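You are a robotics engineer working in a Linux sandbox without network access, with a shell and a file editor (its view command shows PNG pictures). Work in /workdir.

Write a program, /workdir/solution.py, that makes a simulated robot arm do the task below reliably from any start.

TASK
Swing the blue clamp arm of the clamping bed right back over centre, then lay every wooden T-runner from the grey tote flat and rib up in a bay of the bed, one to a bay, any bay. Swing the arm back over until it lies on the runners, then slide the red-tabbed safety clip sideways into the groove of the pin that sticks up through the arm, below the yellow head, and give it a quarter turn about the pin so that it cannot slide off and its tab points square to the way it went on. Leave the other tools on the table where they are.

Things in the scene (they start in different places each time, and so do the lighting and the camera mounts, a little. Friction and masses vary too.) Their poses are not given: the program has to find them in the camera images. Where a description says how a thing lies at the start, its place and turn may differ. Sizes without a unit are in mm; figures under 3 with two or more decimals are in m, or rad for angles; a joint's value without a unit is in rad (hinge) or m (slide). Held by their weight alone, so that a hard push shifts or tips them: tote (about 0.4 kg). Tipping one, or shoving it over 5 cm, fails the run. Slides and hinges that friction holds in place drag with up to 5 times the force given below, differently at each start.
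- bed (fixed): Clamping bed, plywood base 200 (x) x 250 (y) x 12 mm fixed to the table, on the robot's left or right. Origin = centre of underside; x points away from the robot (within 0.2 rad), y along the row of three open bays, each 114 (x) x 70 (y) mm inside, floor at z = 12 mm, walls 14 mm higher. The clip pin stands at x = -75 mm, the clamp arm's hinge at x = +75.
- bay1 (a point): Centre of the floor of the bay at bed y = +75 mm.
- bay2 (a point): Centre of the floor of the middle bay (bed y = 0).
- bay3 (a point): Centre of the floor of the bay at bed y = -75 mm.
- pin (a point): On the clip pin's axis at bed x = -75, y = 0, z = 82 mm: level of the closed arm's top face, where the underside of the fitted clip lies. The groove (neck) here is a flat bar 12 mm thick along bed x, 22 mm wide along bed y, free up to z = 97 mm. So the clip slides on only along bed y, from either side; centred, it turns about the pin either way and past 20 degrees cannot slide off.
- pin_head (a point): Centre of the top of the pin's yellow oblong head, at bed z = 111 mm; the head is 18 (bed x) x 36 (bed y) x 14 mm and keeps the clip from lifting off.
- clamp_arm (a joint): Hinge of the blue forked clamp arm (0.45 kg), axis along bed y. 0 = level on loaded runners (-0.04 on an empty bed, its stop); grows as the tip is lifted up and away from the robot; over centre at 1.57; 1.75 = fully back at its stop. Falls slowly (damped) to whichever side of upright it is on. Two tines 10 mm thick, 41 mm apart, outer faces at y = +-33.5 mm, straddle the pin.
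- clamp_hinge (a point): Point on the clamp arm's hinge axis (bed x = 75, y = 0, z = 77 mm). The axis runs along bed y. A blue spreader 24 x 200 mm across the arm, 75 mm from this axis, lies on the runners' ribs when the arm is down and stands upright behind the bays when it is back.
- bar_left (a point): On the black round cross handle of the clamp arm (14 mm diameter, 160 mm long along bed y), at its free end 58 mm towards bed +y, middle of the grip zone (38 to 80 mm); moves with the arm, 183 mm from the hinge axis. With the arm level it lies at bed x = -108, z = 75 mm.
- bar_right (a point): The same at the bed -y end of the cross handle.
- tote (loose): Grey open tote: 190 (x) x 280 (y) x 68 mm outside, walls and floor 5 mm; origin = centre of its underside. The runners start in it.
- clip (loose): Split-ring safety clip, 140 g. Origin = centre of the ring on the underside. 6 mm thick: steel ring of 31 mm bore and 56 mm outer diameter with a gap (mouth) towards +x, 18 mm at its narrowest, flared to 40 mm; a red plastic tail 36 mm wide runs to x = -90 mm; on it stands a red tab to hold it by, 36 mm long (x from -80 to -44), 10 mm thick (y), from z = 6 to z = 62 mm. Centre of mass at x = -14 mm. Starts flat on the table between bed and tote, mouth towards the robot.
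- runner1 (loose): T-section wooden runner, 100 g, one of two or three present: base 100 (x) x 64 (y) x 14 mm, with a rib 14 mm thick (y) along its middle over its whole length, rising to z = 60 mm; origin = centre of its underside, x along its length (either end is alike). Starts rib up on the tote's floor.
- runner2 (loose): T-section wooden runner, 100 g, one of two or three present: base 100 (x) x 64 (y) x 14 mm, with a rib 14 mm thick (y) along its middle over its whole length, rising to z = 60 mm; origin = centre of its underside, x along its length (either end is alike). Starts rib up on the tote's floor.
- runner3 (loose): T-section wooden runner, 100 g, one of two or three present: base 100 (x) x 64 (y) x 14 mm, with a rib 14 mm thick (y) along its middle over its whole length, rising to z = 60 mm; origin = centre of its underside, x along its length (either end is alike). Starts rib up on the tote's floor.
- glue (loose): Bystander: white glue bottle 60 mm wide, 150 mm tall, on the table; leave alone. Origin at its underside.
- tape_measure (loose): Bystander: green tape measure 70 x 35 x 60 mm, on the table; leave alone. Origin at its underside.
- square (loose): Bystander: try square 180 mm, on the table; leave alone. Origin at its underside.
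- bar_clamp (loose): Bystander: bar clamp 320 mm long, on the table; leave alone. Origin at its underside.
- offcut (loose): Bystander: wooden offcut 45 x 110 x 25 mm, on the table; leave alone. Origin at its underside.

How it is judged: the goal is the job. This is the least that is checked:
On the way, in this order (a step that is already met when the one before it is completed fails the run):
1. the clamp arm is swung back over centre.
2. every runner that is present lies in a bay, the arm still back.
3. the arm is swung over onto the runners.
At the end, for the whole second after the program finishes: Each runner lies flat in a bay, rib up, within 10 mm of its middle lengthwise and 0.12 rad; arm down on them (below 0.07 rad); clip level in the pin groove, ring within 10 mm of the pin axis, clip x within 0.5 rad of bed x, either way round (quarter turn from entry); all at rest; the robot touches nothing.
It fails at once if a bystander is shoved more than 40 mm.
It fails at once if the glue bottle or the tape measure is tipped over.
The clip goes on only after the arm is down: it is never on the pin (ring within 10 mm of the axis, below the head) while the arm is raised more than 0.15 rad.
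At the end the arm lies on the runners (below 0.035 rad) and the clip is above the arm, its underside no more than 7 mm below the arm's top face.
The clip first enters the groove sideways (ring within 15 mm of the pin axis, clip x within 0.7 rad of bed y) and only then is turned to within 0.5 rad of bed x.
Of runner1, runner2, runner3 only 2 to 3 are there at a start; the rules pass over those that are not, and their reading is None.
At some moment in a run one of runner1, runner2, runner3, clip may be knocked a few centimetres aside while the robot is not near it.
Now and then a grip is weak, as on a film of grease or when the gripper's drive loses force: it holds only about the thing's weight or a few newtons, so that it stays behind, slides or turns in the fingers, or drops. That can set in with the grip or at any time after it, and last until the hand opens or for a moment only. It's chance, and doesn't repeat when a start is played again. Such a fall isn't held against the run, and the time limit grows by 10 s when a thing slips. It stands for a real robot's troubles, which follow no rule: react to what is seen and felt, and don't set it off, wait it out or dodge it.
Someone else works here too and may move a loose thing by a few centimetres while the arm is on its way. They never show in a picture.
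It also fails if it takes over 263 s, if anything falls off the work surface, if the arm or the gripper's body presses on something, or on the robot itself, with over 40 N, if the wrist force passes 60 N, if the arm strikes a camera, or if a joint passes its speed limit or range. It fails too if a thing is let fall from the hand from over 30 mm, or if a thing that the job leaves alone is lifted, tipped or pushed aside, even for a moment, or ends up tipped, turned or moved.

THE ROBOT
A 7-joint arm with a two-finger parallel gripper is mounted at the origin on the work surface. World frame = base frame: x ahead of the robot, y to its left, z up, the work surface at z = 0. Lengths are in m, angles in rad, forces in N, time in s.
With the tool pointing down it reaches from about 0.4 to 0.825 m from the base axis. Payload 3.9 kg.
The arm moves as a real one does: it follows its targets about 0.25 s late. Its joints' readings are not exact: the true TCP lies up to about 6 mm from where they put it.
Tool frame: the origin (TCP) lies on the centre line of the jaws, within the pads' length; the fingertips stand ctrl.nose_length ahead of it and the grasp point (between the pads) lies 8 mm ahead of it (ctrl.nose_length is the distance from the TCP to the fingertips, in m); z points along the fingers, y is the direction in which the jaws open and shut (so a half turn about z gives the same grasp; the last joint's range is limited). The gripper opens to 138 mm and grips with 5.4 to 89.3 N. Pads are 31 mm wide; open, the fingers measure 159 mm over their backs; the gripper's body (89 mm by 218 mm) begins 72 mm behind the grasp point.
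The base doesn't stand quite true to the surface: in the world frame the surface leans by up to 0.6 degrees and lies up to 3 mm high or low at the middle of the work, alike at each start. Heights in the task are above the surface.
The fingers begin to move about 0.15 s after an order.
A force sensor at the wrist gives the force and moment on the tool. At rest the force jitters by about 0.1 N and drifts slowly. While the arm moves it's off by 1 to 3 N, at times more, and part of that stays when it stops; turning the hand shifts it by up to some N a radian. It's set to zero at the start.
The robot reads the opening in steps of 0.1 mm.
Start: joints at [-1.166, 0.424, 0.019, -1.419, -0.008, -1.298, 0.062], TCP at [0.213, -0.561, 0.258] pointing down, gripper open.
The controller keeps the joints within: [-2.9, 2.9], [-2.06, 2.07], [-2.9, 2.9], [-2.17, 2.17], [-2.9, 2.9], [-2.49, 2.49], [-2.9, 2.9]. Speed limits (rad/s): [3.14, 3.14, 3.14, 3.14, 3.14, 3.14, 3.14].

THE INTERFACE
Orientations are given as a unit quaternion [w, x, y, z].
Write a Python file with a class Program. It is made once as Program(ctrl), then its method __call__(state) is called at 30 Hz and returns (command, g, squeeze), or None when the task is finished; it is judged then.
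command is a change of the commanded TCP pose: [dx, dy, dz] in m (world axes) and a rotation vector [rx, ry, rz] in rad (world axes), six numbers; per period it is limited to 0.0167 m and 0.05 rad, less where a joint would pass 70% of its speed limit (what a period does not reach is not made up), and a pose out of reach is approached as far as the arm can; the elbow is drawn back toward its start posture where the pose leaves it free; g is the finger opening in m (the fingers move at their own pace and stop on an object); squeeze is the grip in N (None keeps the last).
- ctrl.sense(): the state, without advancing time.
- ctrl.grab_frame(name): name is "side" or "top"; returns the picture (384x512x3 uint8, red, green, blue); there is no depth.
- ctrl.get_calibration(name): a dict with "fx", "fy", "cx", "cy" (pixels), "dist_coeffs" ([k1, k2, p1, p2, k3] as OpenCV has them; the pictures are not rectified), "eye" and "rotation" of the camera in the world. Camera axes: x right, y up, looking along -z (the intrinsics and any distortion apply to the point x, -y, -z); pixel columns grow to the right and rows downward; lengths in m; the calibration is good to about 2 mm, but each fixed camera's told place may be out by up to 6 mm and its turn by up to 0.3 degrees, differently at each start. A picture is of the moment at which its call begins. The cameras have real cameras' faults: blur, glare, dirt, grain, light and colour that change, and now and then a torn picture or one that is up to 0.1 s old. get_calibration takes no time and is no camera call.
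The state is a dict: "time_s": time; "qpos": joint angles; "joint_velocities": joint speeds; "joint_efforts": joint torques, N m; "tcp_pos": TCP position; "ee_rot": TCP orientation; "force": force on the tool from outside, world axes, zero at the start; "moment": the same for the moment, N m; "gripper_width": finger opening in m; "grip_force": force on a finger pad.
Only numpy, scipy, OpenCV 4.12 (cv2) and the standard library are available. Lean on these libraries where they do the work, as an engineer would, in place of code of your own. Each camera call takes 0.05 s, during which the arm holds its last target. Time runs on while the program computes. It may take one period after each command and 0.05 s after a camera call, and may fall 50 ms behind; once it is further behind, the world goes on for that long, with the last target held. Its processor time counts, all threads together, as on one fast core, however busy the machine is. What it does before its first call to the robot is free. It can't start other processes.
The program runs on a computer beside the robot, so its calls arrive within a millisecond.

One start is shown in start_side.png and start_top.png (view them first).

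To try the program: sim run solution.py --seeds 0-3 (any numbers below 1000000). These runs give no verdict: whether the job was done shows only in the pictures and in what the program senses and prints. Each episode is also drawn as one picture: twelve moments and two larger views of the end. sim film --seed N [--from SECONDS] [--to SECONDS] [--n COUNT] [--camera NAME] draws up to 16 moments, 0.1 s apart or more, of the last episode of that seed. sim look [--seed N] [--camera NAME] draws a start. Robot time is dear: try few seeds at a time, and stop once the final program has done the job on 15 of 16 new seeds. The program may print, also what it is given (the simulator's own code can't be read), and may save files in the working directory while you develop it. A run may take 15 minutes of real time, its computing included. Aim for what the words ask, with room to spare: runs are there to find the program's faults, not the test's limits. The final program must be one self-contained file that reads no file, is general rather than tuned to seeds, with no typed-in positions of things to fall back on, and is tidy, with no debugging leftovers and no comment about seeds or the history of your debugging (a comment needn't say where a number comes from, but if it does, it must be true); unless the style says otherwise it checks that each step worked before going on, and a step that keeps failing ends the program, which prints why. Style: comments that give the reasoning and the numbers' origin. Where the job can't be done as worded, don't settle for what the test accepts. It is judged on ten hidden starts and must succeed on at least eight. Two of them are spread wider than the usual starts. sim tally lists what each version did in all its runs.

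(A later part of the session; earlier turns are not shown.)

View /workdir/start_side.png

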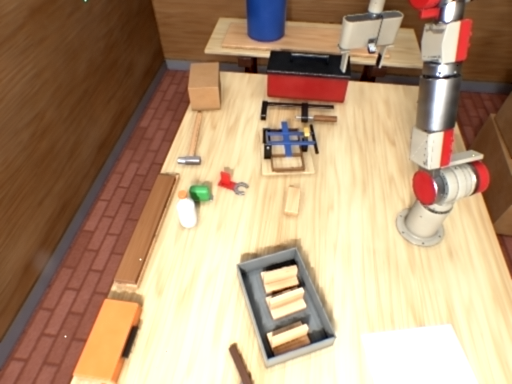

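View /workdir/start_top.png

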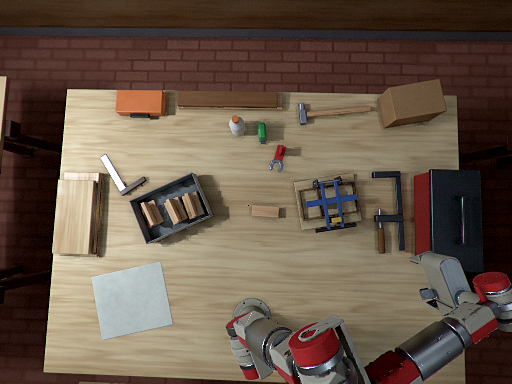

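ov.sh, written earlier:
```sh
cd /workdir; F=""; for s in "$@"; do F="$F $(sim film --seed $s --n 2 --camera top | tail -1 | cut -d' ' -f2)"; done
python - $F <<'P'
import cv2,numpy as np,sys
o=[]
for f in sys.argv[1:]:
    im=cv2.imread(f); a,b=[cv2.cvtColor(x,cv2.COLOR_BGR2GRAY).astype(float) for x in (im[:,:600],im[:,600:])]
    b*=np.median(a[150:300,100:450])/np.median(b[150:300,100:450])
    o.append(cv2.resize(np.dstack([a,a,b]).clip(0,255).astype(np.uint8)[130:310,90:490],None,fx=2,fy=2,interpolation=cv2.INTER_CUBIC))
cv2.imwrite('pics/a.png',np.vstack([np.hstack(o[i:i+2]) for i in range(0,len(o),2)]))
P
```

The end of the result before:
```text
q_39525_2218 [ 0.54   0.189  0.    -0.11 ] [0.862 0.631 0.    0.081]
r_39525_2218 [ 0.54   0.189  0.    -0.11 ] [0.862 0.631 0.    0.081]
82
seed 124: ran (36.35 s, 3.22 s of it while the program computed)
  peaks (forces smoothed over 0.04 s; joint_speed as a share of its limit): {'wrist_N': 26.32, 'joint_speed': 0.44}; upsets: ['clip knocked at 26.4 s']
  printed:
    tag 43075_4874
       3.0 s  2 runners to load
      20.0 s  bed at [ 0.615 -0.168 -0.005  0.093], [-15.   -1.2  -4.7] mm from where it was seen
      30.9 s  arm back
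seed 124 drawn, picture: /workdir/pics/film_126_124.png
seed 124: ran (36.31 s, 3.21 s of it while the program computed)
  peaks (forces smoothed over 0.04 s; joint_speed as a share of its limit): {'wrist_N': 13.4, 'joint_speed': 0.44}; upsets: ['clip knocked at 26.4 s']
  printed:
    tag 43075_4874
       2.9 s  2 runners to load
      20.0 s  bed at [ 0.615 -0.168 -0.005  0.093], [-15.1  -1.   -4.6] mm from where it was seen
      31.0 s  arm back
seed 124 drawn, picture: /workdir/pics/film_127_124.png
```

```bash
cd /workdir; awk 'length>120{print FNR}' solution.py; md5sum solution.py; sim run solution.py --seeds 128-131 2>&1 | grep -v "drawn"; sim tally | tail -1
```

```text
2473d8039ac43e001170c3701240426b  solution.py
seed 128: ran (184.46 s, 6.01 s of it while the program computed)
  peaks (forces smoothed over 0.04 s; joint_speed as a share of its limit): {'wrist_N': 17.57, 'joint_speed': 0.56}
  printed:
       2.3 s  3 runners to load
      20.1 s  bed at [ 0.452 -0.336 -0.006 -0.034], [-5.1 -0.8 -6.1] mm from where it was seen
      32.0 s  arm back
      61.6 s  bay 3: rib -1.0 mm
      92.0 s  bay 2: rib -0.1 mm
     122.4 s  bay 1: rib +0.7 mm
     142.6 s  arm down, at -0.007 rad
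     164.0 s  clip on the tine -1.0 mm
     170.1 s  ring against the neck, 67.7 mm from the grip
     182.7 s  100% of the locked clip's tail shows red
     182.7 s  done
seed 129: ran (186.34 s, 5.42 s of it while the program computed)
  peaks (forces smoothed over 0.04 s; joint_speed as a share of its limit): {'wrist_N': 21.21, 'joint_speed': 0.56}; upsets: ['clip knocked at 55.2 s']
  printed:
       2.5 s  3 runners to load
      19.7 s  bed at [ 0.498 -0.261 -0.006  0.16 ], [ 0.2 -0.5 -5.5] mm from where it was seen
      31.6 s  arm back
      61.8 s  bay 3: rib -0.8 mm
      93.0 s  bay 2: rib +0.1 mm
     123.3 s  bay 1: rib +0.9 mm
     143.7 s  arm down, at -0.007 rad
     165.6 s  clip on the tine -0.8 mm
     171.7 s  ring against the neck, 66.1 mm from the grip
     184.7 s  100% of the locked clip's tail shows red
     184.7 s  done
seed 130: ran (158.4 s, 5.78 s of it while the program computed)
  peaks (forces smoothed over 0.04 s; joint_speed as a share of its limit): {'wrist_N': 16.58, 'joint_speed': 0.45}; upsets: ['clip was moved 34 mm at 11.4 s', 'runner1 knocked at 38.4 s']
  printed:
       2.5 s  2 runners to load
      20.1 s  bed at [ 0.481 -0.282 -0.006 -0.038], [-3.  -0.7 -5.6] mm from where it was seen
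      32.0 s  arm back
      62.0 s  bay 3: rib -0.9 mm
      92.0 s  bay 2: rib -0.0 mm
     115.4 s  arm down, at -0.006 rad
     137.6 s  clip on the tine -0.9 mm
     143.8 s  ring against the neck, 65.3 mm from the grip
     156.8 s  100% of the locked clip's tail shows red
     156.8 s  done
seed 131: ran (143.97 s, 5.29 s of it while the program computed)
  peaks (forces smoothed over 0.04 s; joint_speed as a share of its limit): {'wrist_N': 22.42, 'joint_speed': 0.44}; upsets: ['runner2 knocked at 55.8 s']
  printed:
       4.6 s  2 runners to load
      21.4 s  bed at [ 0.585  0.179 -0.002 -0.14 ], [-0.6 -1.4 -1.5] mm from where it was seen
      32.4 s  arm back
      58.1 s  bay 1: rib +0.2 mm
      84.1 s  bay 2: rib -0.2 mm
     103.9 s  arm down, at -0.003 rad
     123.7 s  clip on the tine -1.7 mm
     130.1 s  ring against the neck, 63.2 mm from the grip
     142.4 s  100% of the locked clip's tail shows red
     142.4 s  done
4 run
version 22, solution.py as it stands: 4 runs, on seeds 128-131; peak wrist force 22 N, highest fall 0 mm, largest shift of a thing to be left alone 10 mm
```

```bash
cd /workdir; bash dev/ov.sh 128 129 130 131
```

View /workdir/pics/a.png

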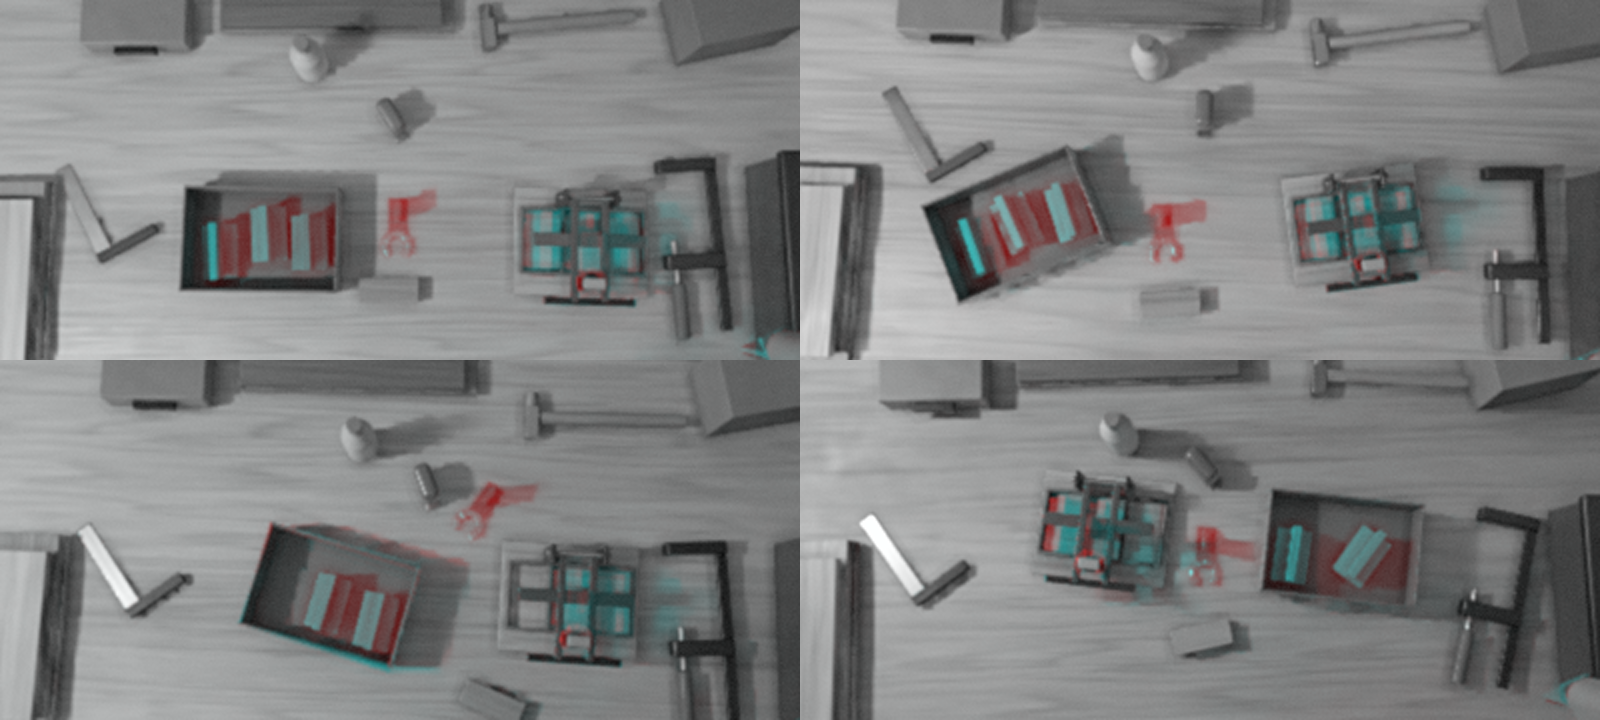

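```bash
cd /workdir && cat > dev/tt.py <<'E'
import cv2,numpy as np,sys,subprocess
seed,t0,t1=sys.argv[1],float(sys.argv[2]),float(sys.argv[3])
f=subprocess.run(f'sim film --seed {seed} --from {t0} --to {t1} --n 16 --camera side',shell=True,capture_output=True,text=True).stdout.split()[-1]
im=cv2.imread(f); h,w=im.shape[0]//4,im.shape[1]//4
T=[im[i*h:(i+1)*h,j*w:(j+1)*w] for i in range(4) for j in range(4)]
g=[cv2.cvtColor(t,cv2.COLOR_BGR2GRAY).astype(np.float32)[int(h*.74):int(h*.9),int(w*.4):int(w*.58)] for t in T]
for k,x in enumerate(g):
    M=np.eye(2,3,dtype=np.float32); cv2.findTransformECC(g[0],x,M,cv2.MOTION_TRANSLATION,(3,100,1e-6),None,1); print(round(t0+k*(t1-t0)/15,1),M[:,2].round(2),end='; ')
cv2.imwrite('pics/a.png',np.vstack([np.hstack([cv2.resize(t[int(h*.48):int(h*.9),int(w*.36):int(w*.68)],None,fx=3,fy=3,interpolation=cv2.INTER_CUBIC) for t in T[i*4:i*4+4]]) for i in range(4)]))
E
python dev/tt.py 130 66 84; echo; python dev/tt.py 130 37.5 52.5
```

View /workdir/pics/a.png

```text
66.0 [0. 0.]; 67.2 [-0.02 -0.03]; 68.4 [0.01 0.01]; 69.6 [0.01 0.02]; 70.8 [0.02 0.03]; 72.0 [0.03 0.02]; 73.2 [0.01 0.02]; 74.4 [0.02 0.03]; 75.6 [0.03 0.02]; 76.8 [0.03 0.02]; 78.0 [-0.01  0.09]; 79.2 [-0.01  0.06]; 80.4 [-0.01  0.08]; 81.6 [-0.03  0.08]; 82.8 [-0.01  0.09]; 84.0 [-0.    0.08]; 
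37.5 [0. 0.]; 38.5 [-0.04  0.06]; 39.5 [-0.05  0.05]; 40.5 [-0.04  0.05]; 41.5 [-0.06  0.05]; 42.5 [-0.05  0.06]; 43.5 [-0.05  0.08]; 44.5 [-0.05  0.08]; 45.5 [-0.04  0.07]; 46.5 [-0.03  0.07]; 47.5 [-0.05  0.08]; 48.5 [-0.02  0.11]; 49.5 [0.   0.09]; 50.5 [-0.01  0.1 ]; 51.5 [-0.01  0.1 ]; 52.5 [-0.    0.12];
```

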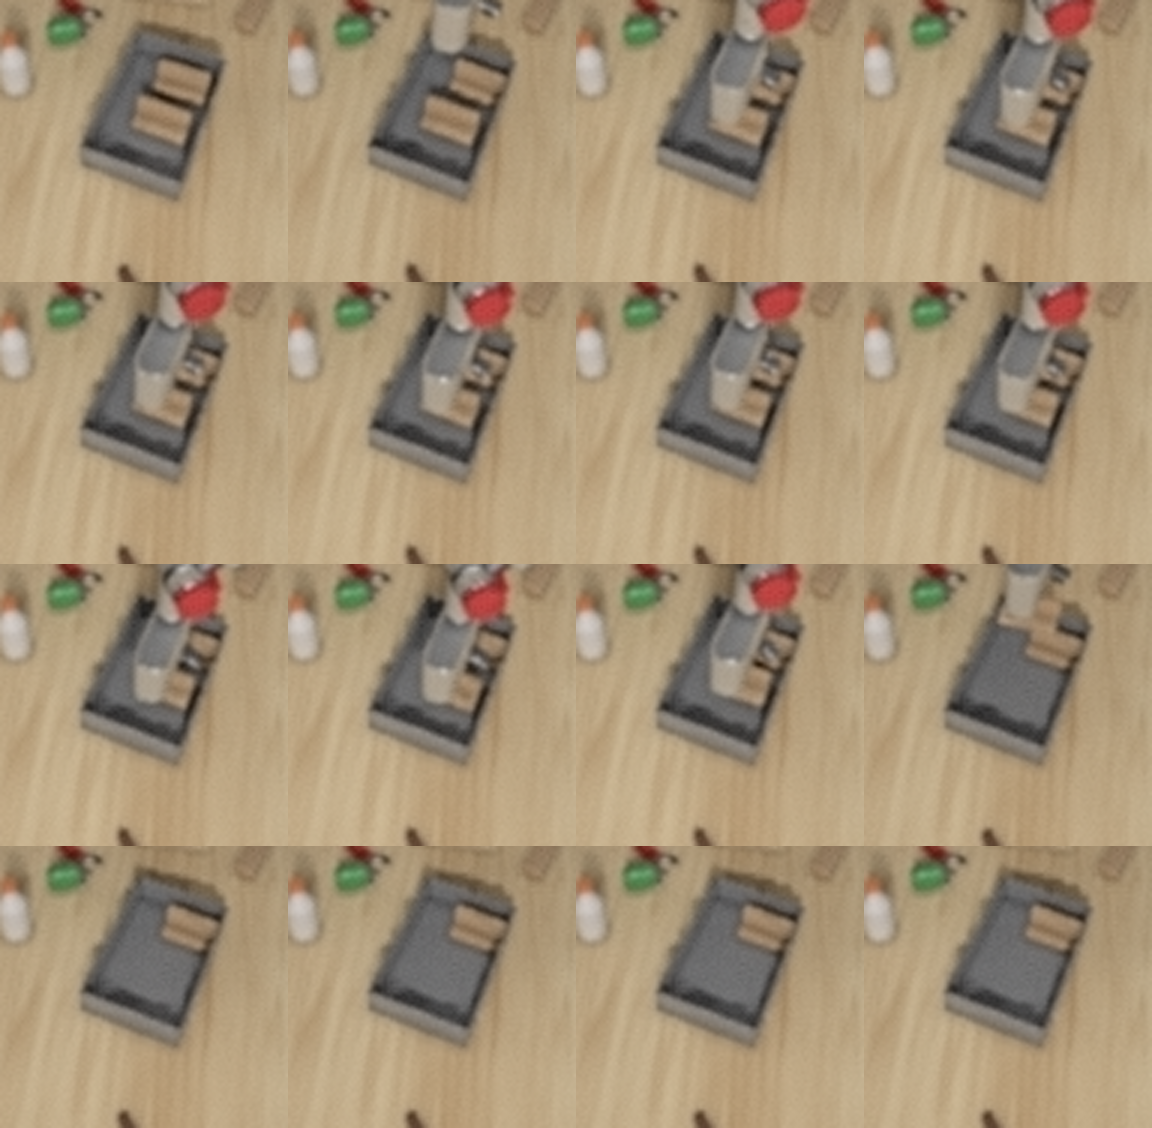

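```bash
cd /workdir && F=""; for r in "0 36" "36 56" "56 90" "90 158"; do set -- $r; F="$F $(sim film --seed 130 --from $1 --to $2 --n 2 --camera top | tail -1 | cut -d' ' -f2)"; done; python - $F <<'P'
import cv2,numpy as np,sys
o=[]
for f in sys.argv[1:]:
    im=cv2.imread(f); a,b=[cv2.cvtColor(x,cv2.COLOR_BGR2GRAY).astype(float) for x in (im[:,:600],im[:,600:])]
    o.append(cv2.resize(np.dstack([a,a,b]).clip(0,255).astype(np.uint8)[195:300,200:320],None,fx=3.3,fy=3.3,interpolation=cv2.INTER_CUBIC))
cv2.imwrite('pics/a.png',np.hstack(o))
P
```

View /workdir/pics/a.png

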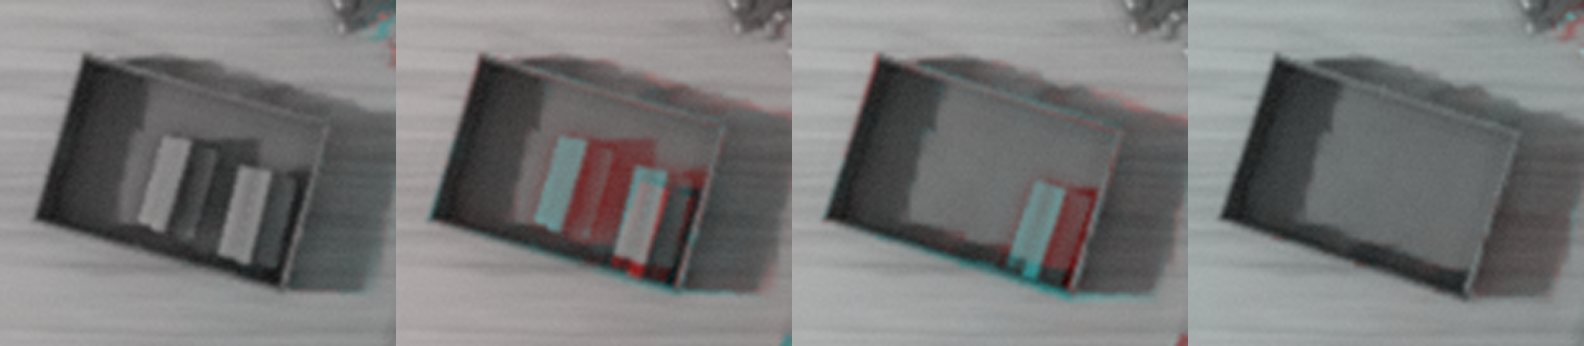

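```bash
cd /workdir; sim run solution.py --seeds 132-135 2>&1 | grep -v "drawn"; sim tally | tail -1
```

```text
seed 132: ran (164.56 s, 6.94 s of it while the program computed)
  peaks (forces smoothed over 0.04 s; joint_speed as a share of its limit): {'wrist_N': 20.03, 'joint_speed': 0.46}
  printed:
       3.5 s  3 runners to load
      20.8 s  bed at [ 0.517 -0.174 -0.005  0.151], [-7.   2.5 -4.6] mm from where it was seen
      31.7 s  arm back
      57.6 s  bay 3: rib -0.8 mm
      83.1 s  bay 2: rib +0.0 mm
     108.4 s  bay 1: rib +0.8 mm
     126.3 s  arm down, at -0.009 rad
     146.0 s  clip on the tine -0.9 mm
     152.1 s  ring against the neck, 64.8 mm from the grip
     163.0 s  100% of the locked clip's tail shows red
     163.0 s  done
seed 133: ran (172.13 s, 6.12 s of it while the program computed)
  peaks (forces smoothed over 0.04 s; joint_speed as a share of its limit): {'wrist_N': 23.24, 'joint_speed': 0.47}; upsets: ['clip was moved 21 mm at 3.5 s']
  printed:
       5.0 s  3 runners to load
      22.4 s  bed at [ 0.48   0.263 -0.001  0.032], [-8.1 -7.6 -1. ] mm from where it was seen
      33.4 s  arm back
      60.1 s  bay 1: rib +0.4 mm
      86.6 s  bay 2: rib +0.0 mm
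     111.1 s  bay 3: rib -0.5 mm
     128.5 s  arm down, at -0.002 rad
     141.7 s  the grip went weak: gripping again
     151.7 s  clip on the tine -1.4 mm
     158.1 s  ring against the neck, 61.2 mm from the grip
     170.5 s  100% of the locked clip's tail shows red
     170.5 s  done
seed 134: ran (163.1 s, 6.08 s of it while the program computed)
  peaks (forces smoothed over 0.04 s; joint_speed as a share of its limit): {'wrist_N': 18.9, 'joint_speed': 0.57}; upsets: ['runner3 knocked at 8.8 s', 'clip was moved 31 mm at 52.0 s']
  printed:
       2.7 s  2 runners to load
      20.9 s  bed at [ 0.491 -0.259 -0.005  0.107], [ 0.   3.8 -5.4] mm from where it was seen
      32.9 s  arm back
      65.8 s  bay 3: rib -0.8 mm
      95.8 s  bay 2: rib +0.0 mm
     119.0 s  arm down, at -0.008 rad
     142.4 s  clip on the tine -0.9 mm
     148.5 s  ring against the neck, 67.6 mm from the grip
     161.5 s  100% of the locked clip's tail shows red
     161.5 s  done
seed 135: ran (147.01 s, 5.53 s of it while the program computed)
  peaks (forces smoothed over 0.04 s; joint_speed as a share of its limit): {'wrist_N': 16.26, 'joint_speed': 0.43}; upsets: ['runner3 knocked at 60.3 s']
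  printed:
       4.7 s  2 runners to load
      22.1 s  bed at [ 0.483  0.296 -0.001  0.198], [ 4.2 -0.8 -0.8] mm from where it was seen
      33.1 s  arm back
      59.1 s  bay 1: rib +0.4 mm
      85.6 s  bay 2: rib +0.0 mm
     105.7 s  arm down, at -0.002 rad
     126.1 s  clip on the tine -1.3 mm
     132.4 s  ring against the neck, 64.2 mm from the grip
     145.4 s  100% of the locked clip's tail shows red
     145.4 s  done
4 run
version 22, solution.py as it stands: 8 runs, on seeds 128-135; peak wrist force 23 N, highest fall 0 mm, largest shift of a thing to be left alone 10 mm
```

```bash
cd /workdir; sim run solution.py --seeds 136-139 2>&1 | grep -v "drawn"; sim tally | tail -1
```

```text
seed 136: ran (151.64 s, 5.89 s of it while the program computed)
  peaks (forces smoothed over 0.04 s; joint_speed as a share of its limit): {'wrist_N': 17.63, 'joint_speed': 0.53}; upsets: ['clip was moved 29 mm at 38.3 s', 'runner3 knocked at 49.6 s']
  printed:
       4.9 s  2 runners to load
      22.1 s  bed at [ 0.536  0.23  -0.001 -0.045], [-5.6 -9.5 -1.1] mm from where it was seen
      33.0 s  arm back
      60.3 s  bay 1: rib +0.3 mm
      73.7 s  the grip went weak: gripping again
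      89.7 s  bay 2: rib -0.2 mm
     110.7 s  arm down, at -0.003 rad
     130.7 s  clip on the tine -1.8 mm
     136.9 s  ring against the neck, 65.3 mm from the grip
     150.0 s  100% of the locked clip's tail shows red
     150.0 s  done
seed 137: ran (171.44 s, 7.29 s of it while the program computed)
  peaks (forces smoothed over 0.04 s; joint_speed as a share of its limit): {'wrist_N': 22.2, 'joint_speed': 0.49}; upsets: ['clip was moved 26 mm at 3.5 s', 'runner2 knocked at 49.5 s']
  printed:
       5.0 s  3 runners to load
      23.0 s  bed at [ 0.457  0.288 -0.001  0.05 ], [  2.4 -10.4  -0.8] mm from where it was seen
      34.0 s  arm back
      60.5 s  bay 1: rib +0.4 mm
      87.0 s  bay 2: rib -0.0 mm
     113.1 s  bay 3: rib -0.5 mm
     130.7 s  arm down, at -0.003 rad
     150.8 s  clip on the tine -1.5 mm
     157.1 s  ring against the neck, 62.7 mm from the grip
     169.8 s  100% of the locked clip's tail shows red
     169.8 s  done
seed 138: ran (175.55 s, 5.63 s of it while the program computed)
  peaks (forces smoothed over 0.04 s; joint_speed as a share of its limit): {'wrist_N': 15.1, 'joint_speed': 0.44}; upsets: ['clip knocked at 47.3 s']
  printed:
       4.7 s  3 runners to load
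      21.7 s  bed at [ 0.534  0.246 -0.001  0.181], [-2.5 -2.3 -1.2] mm from where it was seen
      32.6 s  arm back
      58.3 s  bay 1: rib +0.5 mm
      84.4 s  bay 2: rib -0.0 mm
     109.2 s  bay 3: rib -0.5 mm
     127.0 s  arm down, at -0.002 rad
     140.6 s  the grip went weak: gripping again
     154.5 s  clip on the tine -1.5 mm
     160.8 s  ring against the neck, 64.0 mm from the grip
     173.9 s  100% of the locked clip's tail shows red
     173.9 s  done
seed 139: ran (200.52 s, 7.8 s of it while the program computed)
  peaks (forces smoothed over 0.04 s; joint_speed as a share of its limit): {'wrist_N': 15.84, 'joint_speed': 0.49}; upsets: ['clip knocked at 29.7 s']
  printed:
       4.9 s  3 runners to load
      21.7 s  bed at [ 0.466  0.33  -0.001 -0.166], [-3.8  1.8 -0.5] mm from where it was seen
      32.6 s  arm back
      46.9 s  the grip went weak: gripping again
      49.5 s  the grip went weak: gripping again
      54.3 s  the grip went weak: gripping again
      59.0 s  trying to load a runner: the grip keeps going weak
      88.5 s  bay 1: rib +0.3 mm
     114.9 s  bay 2: rib -0.1 mm
     141.2 s  bay 3: rib -0.4 mm
     158.8 s  arm down, at -0.002 rad
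     179.8 s  clip on the tine -1.3 mm
     185.8 s  ring against the neck, 64.1 mm from the grip
     198.9 s  100% of the locked clip's tail shows red
     198.9 s  done
4 run
version 22, solution.py as it stands: 12 runs, on seeds 128-139; peak wrist force 23 N, highest fall 0 mm, largest shift of a thing to be left alone 17 mm
```

```bash
cd /workdir; bash dev/ov.sh 136 137 138 139
```

View /workdir/pics/a.png

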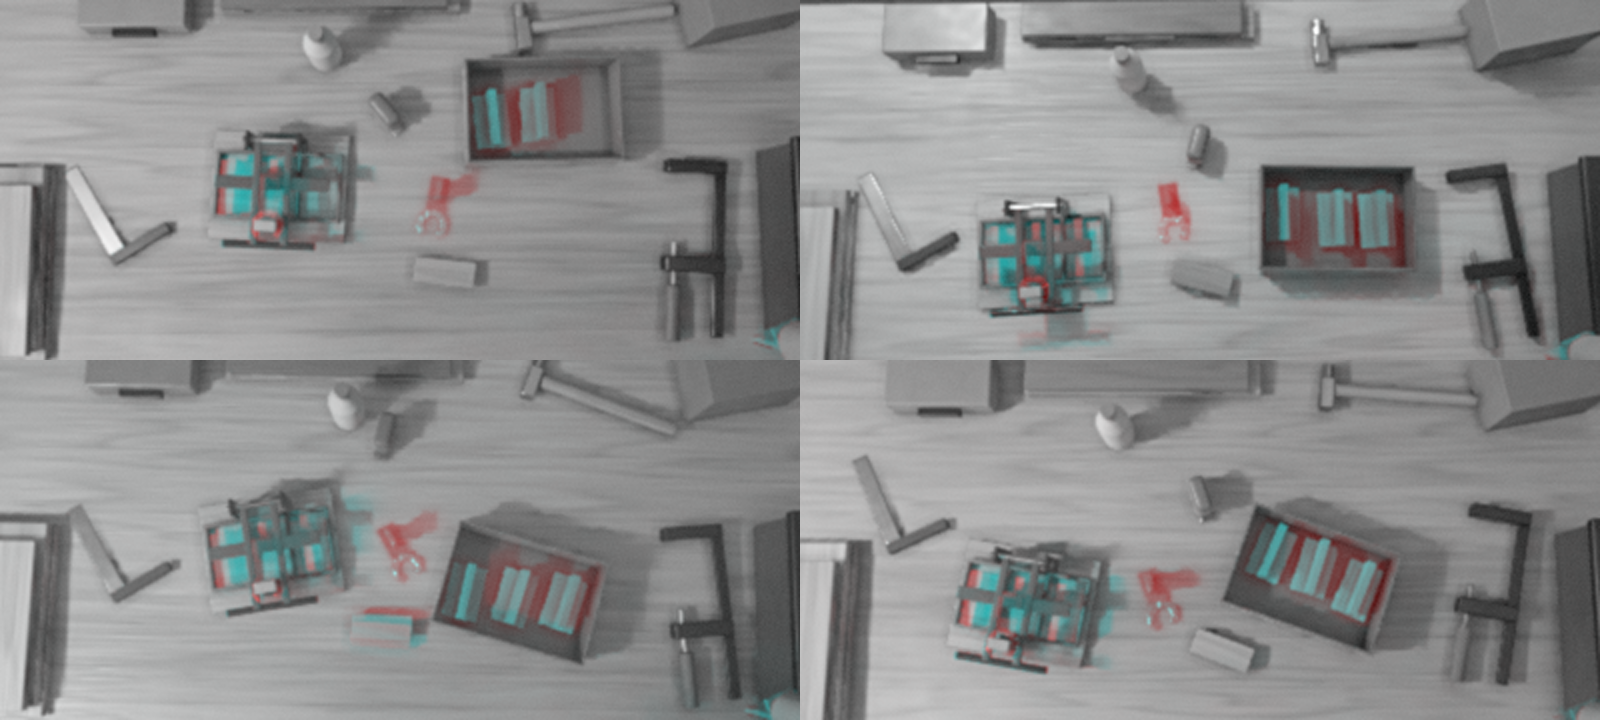

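```bash
cd /workdir && F=""; for r in "0 46" "46 51" "51 128" "128 175"; do set -- $r; F="$F $(sim film --seed 138 --from $1 --to $2 --n 2 --camera top | tail -1 | cut -d' ' -f2)"; done; python - $F <<'P'
import cv2,numpy as np,sys
o=[]
for f in sys.argv[1:]:
    im=cv2.imread(f); a,b=[cv2.cvtColor(x,cv2.COLOR_BGR2GRAY).astype(float) for x in (im[:,:600],im[:,600:])]
    o.append(cv2.resize(np.dstack([a,a,b]).clip(0,255).astype(np.uint8)[195:290,250:325],None,fx=5,fy=5,interpolation=cv2.INTER_CUBIC))
cv2.imwrite('pics/a.png',np.hstack(o))
P
```

View /workdir/pics/a.png

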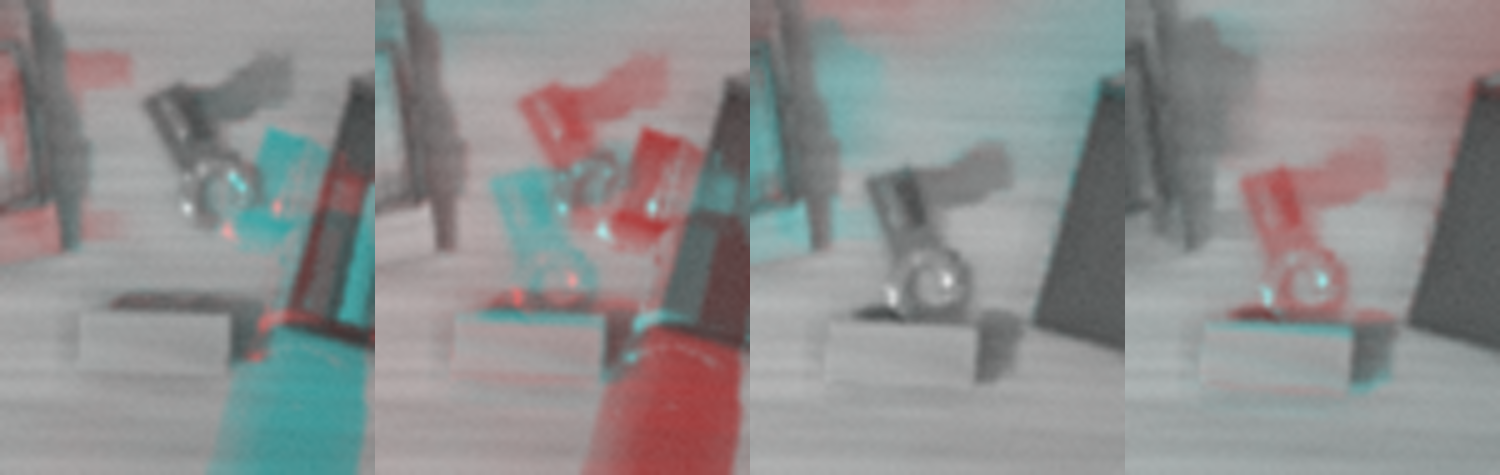

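```bash
cd /workdir; sim run solution.py --seeds 140-143 2>&1 | grep -v "drawn"; sim tally | tail -1; bash dev/ov.sh 132 133 134 135 140 141 142 143
```

View /workdir/pics/a.png

```text
seed 140: ran (176.55 s, 6.72 s of it while the program computed)
  peaks (forces smoothed over 0.04 s; joint_speed as a share of its limit): {'wrist_N': 16.3, 'joint_speed': 0.54}; upsets: ['clip was moved 17 mm at 3.5 s', 'runner2 knocked at 23.8 s']
  printed:
       4.9 s  2 runners to load
      21.6 s  bed at [ 0.5    0.376 -0.    -0.11 ], [ 4.3 -5.5 -0.3] mm from where it was seen
      32.5 s  arm back
      60.4 s  bay 1: rib +0.3 mm
      86.5 s  bay 2: rib -0.1 mm
     109.3 s  arm down, at -0.005 rad
     122.4 s  the grip went weak: gripping again
     126.8 s  the grip went weak: gripping again
     127.0 s  trying to fit the clip: it slipped out of the fingers
     132.4 s  it seems to lie at [496. 175.  -1.] mm, leaning 0.02 rad
     155.4 s  clip on the tine -1.8 mm
     161.5 s  ring against the neck, 66.0 mm from the grip
     174.9 s  100% of the locked clip's tail shows red
     174.9 s  done
seed 141: ran (188.27 s, 5.69 s of it while the program computed)
  peaks (forces smoothed over 0.04 s; joint_speed as a share of its limit): {'wrist_N': 17.86, 'joint_speed': 0.4}; upsets: ['clip was moved 33 mm at 37.7 s', 'clip knocked at 55.9 s']
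  printed:
       2.2 s  3 runners to load
      20.0 s  bed at [ 0.489 -0.339 -0.006 -0.133], [-0.9  3.  -6.2] mm from where it was seen
      32.0 s  arm back
      63.6 s  bay 3: rib -0.9 mm
      94.3 s  bay 2: rib -0.1 mm
     126.0 s  bay 1: rib +0.7 mm
     146.2 s  arm down, at -0.006 rad
     167.8 s  clip on the tine -0.3 mm
     174.0 s  ring against the neck, 66.1 mm from the grip
     186.7 s  100% of the locked clip's tail shows red
     186.7 s  done
seed 142: ran (162.9 s, 5.12 s of it while the program computed)
  peaks (forces smoothed over 0.04 s; joint_speed as a share of its limit): {'wrist_N': 20.21, 'joint_speed': 0.5}; upsets: ['runner1 knocked at 55.1 s']
  printed:
       3.0 s  3 runners to load
      20.0 s  bed at [ 0.542 -0.173 -0.005  0.181], [ 1.  -5.2 -4.6] mm from where it was seen
      30.9 s  arm back
      58.3 s  bay 3: rib -0.9 mm
      83.6 s  bay 2: rib -0.1 mm
     108.0 s  bay 1: rib +0.7 mm
     125.9 s  arm down, at -0.009 rad
     144.8 s  clip on the tine -0.7 mm
     151.0 s  ring against the neck, 63.0 mm from the grip
     161.3 s  100% of the locked clip's tail shows red
     161.3 s  done
seed 143: ran (177.41 s, 6.33 s of it while the program computed)
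  peaks (forces smoothed over 0.04 s; joint_speed as a share of its limit): {'wrist_N': 16.37, 'joint_speed': 0.46}; upsets: ['runner1 knocked at 28.6 s']
  printed:
       5.0 s  3 runners to load
      22.4 s  bed at [ 0.511  0.382 -0.     0.061], [-3.6 -8.9 -0.3] mm from where it was seen
      33.4 s  arm back
      62.0 s  bay 1: rib +0.3 mm
      89.2 s  bay 2: rib -0.1 mm
     117.4 s  bay 3: rib -0.5 mm
     134.7 s  arm down, at -0.006 rad
     155.9 s  clip on the tine -1.3 mm
     162.5 s  ring against the neck, 61.2 mm from the grip
     175.8 s  100% of the locked clip's tail shows red
     175.8 s  done
4 run
version 22, solution.py as it stands: 16 runs, on seeds 128-143; peak wrist force 23 N, highest fall 44 mm, largest shift of a thing to be left alone 17 mm
```

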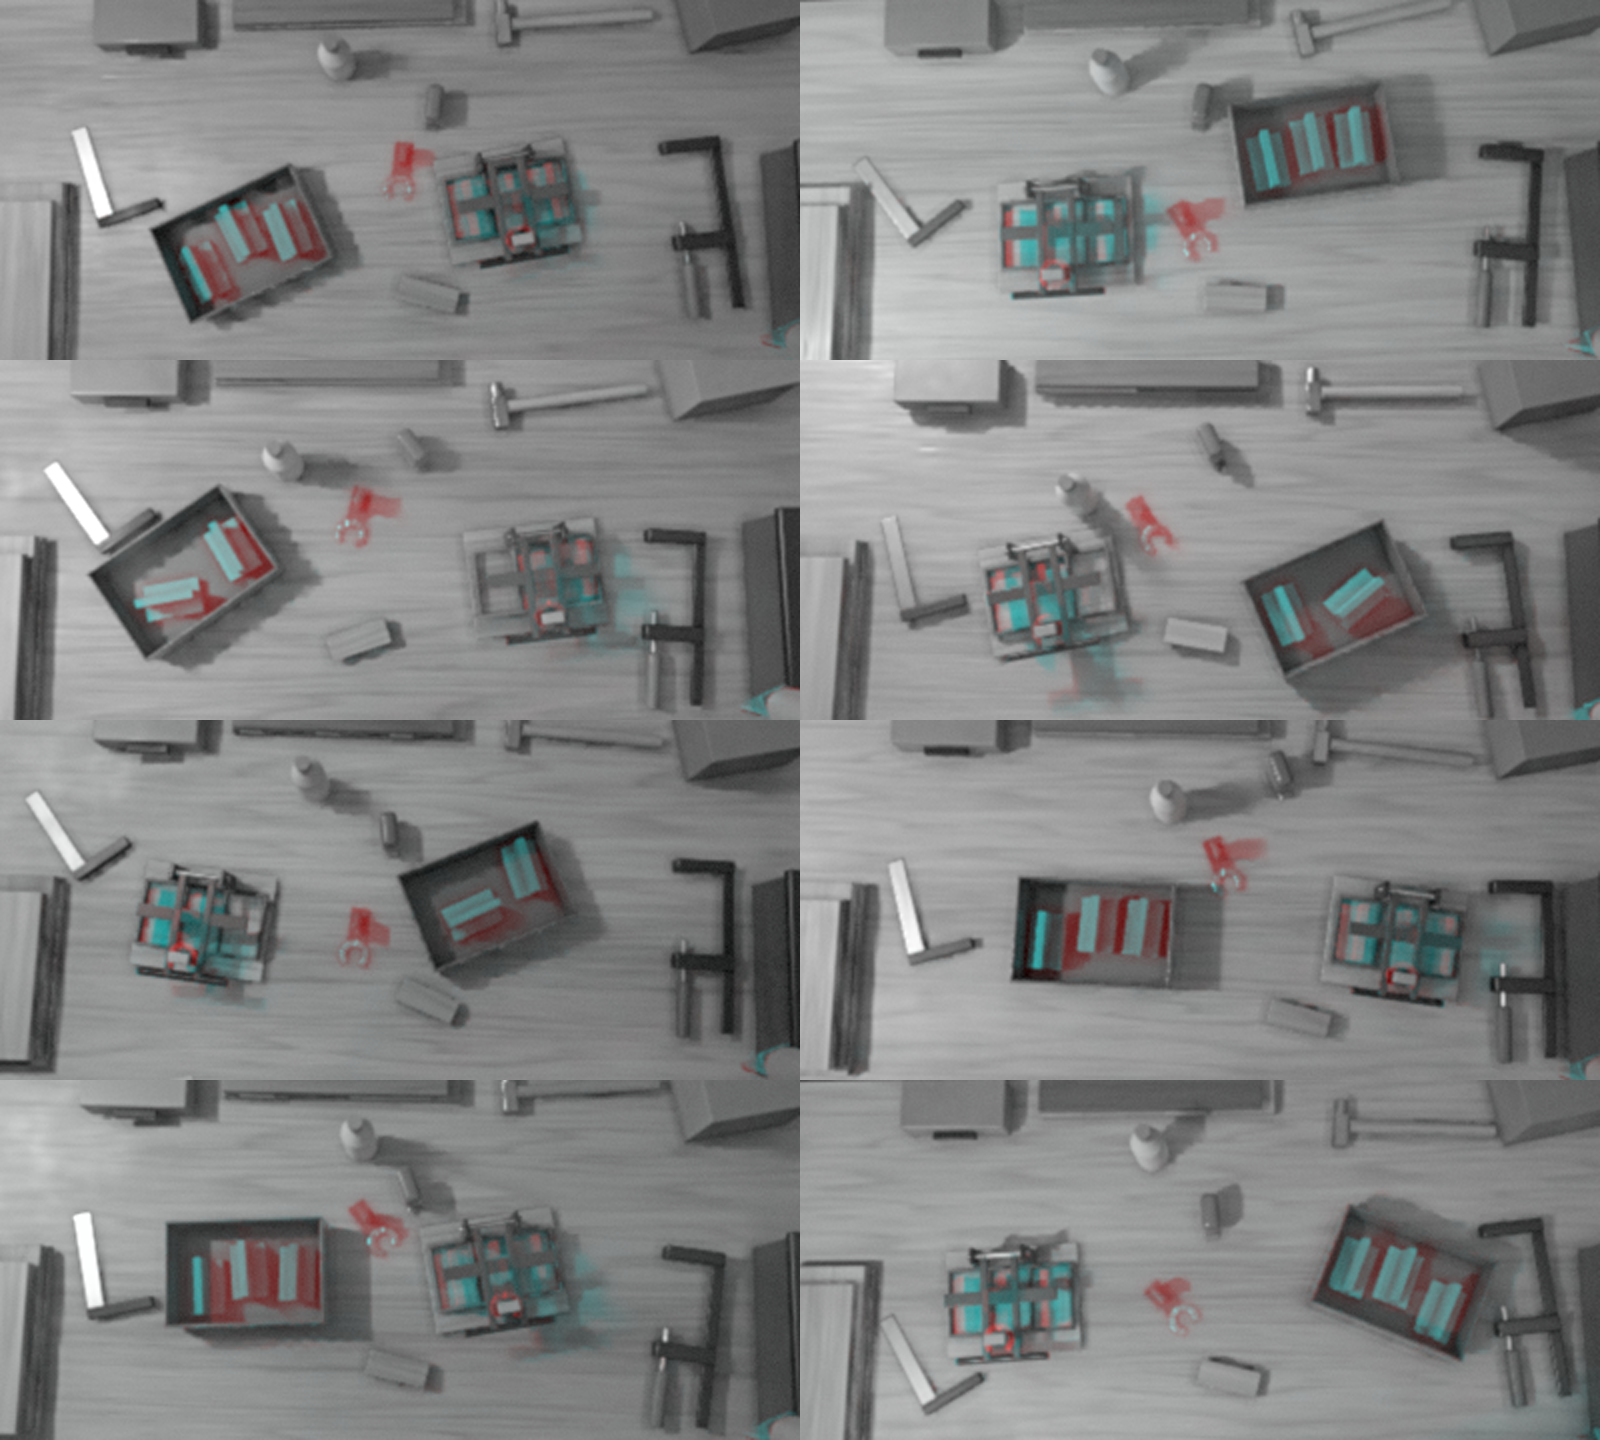

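```bash
cd /workdir; python - <<'E'
import cv2,glob,numpy as np,os
o=[]
for s in range(128,144):
    im=cv2.imread(max(glob.glob(f'pics/film_*_{s}.png'),key=os.path.getmtime))[675:,:600]
    f=im.astype(float); m=cv2.GaussianBlur(np.clip(f[...,0]-f[...,2],0,None),(0,0),8); m[:150]=0; m[300:]=0; m[:,450:]=0; m[:,:110]=0
    y,x=np.unravel_index(m.argmax(),m.shape)
    c=cv2.resize(im[y-45:y+45,x-50:x+50],None,fx=3.5,fy=3.5,interpolation=cv2.INTER_CUBIC); cv2.putText(c,str(s),(4,20),0,.7,(0,255,255),2); o.append(c)
cv2.imwrite('pics/a.png',np.vstack([np.hstack(o[i:i+4]) for i in range(0,16,4)]))
E
md5sum solution.py; grep -nEi "seed|debug|DEV\b|open\(|pickle|TODO" solution.py | grep -v "hand.open\|def open"; rm -rf __pycache__; wc -l solution.py
```

View /workdir/pics/a.png

```text
2473d8039ac43e001170c3701240426b  solution.py
1276 solution.py
```

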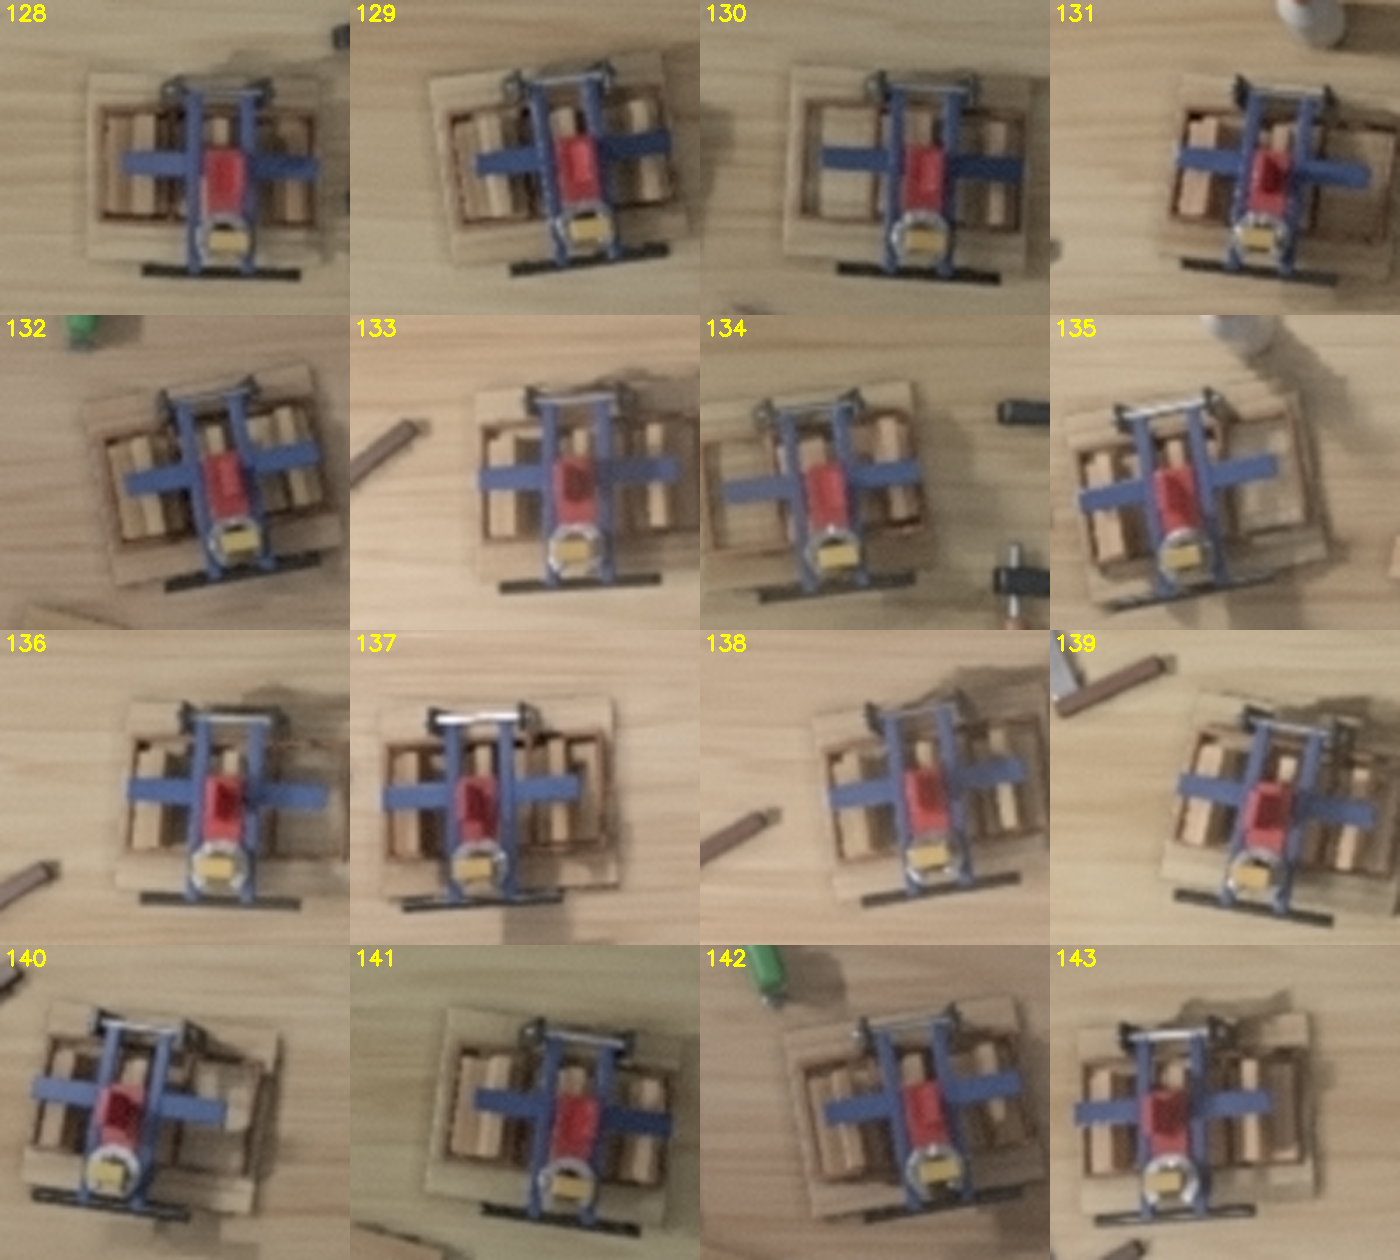

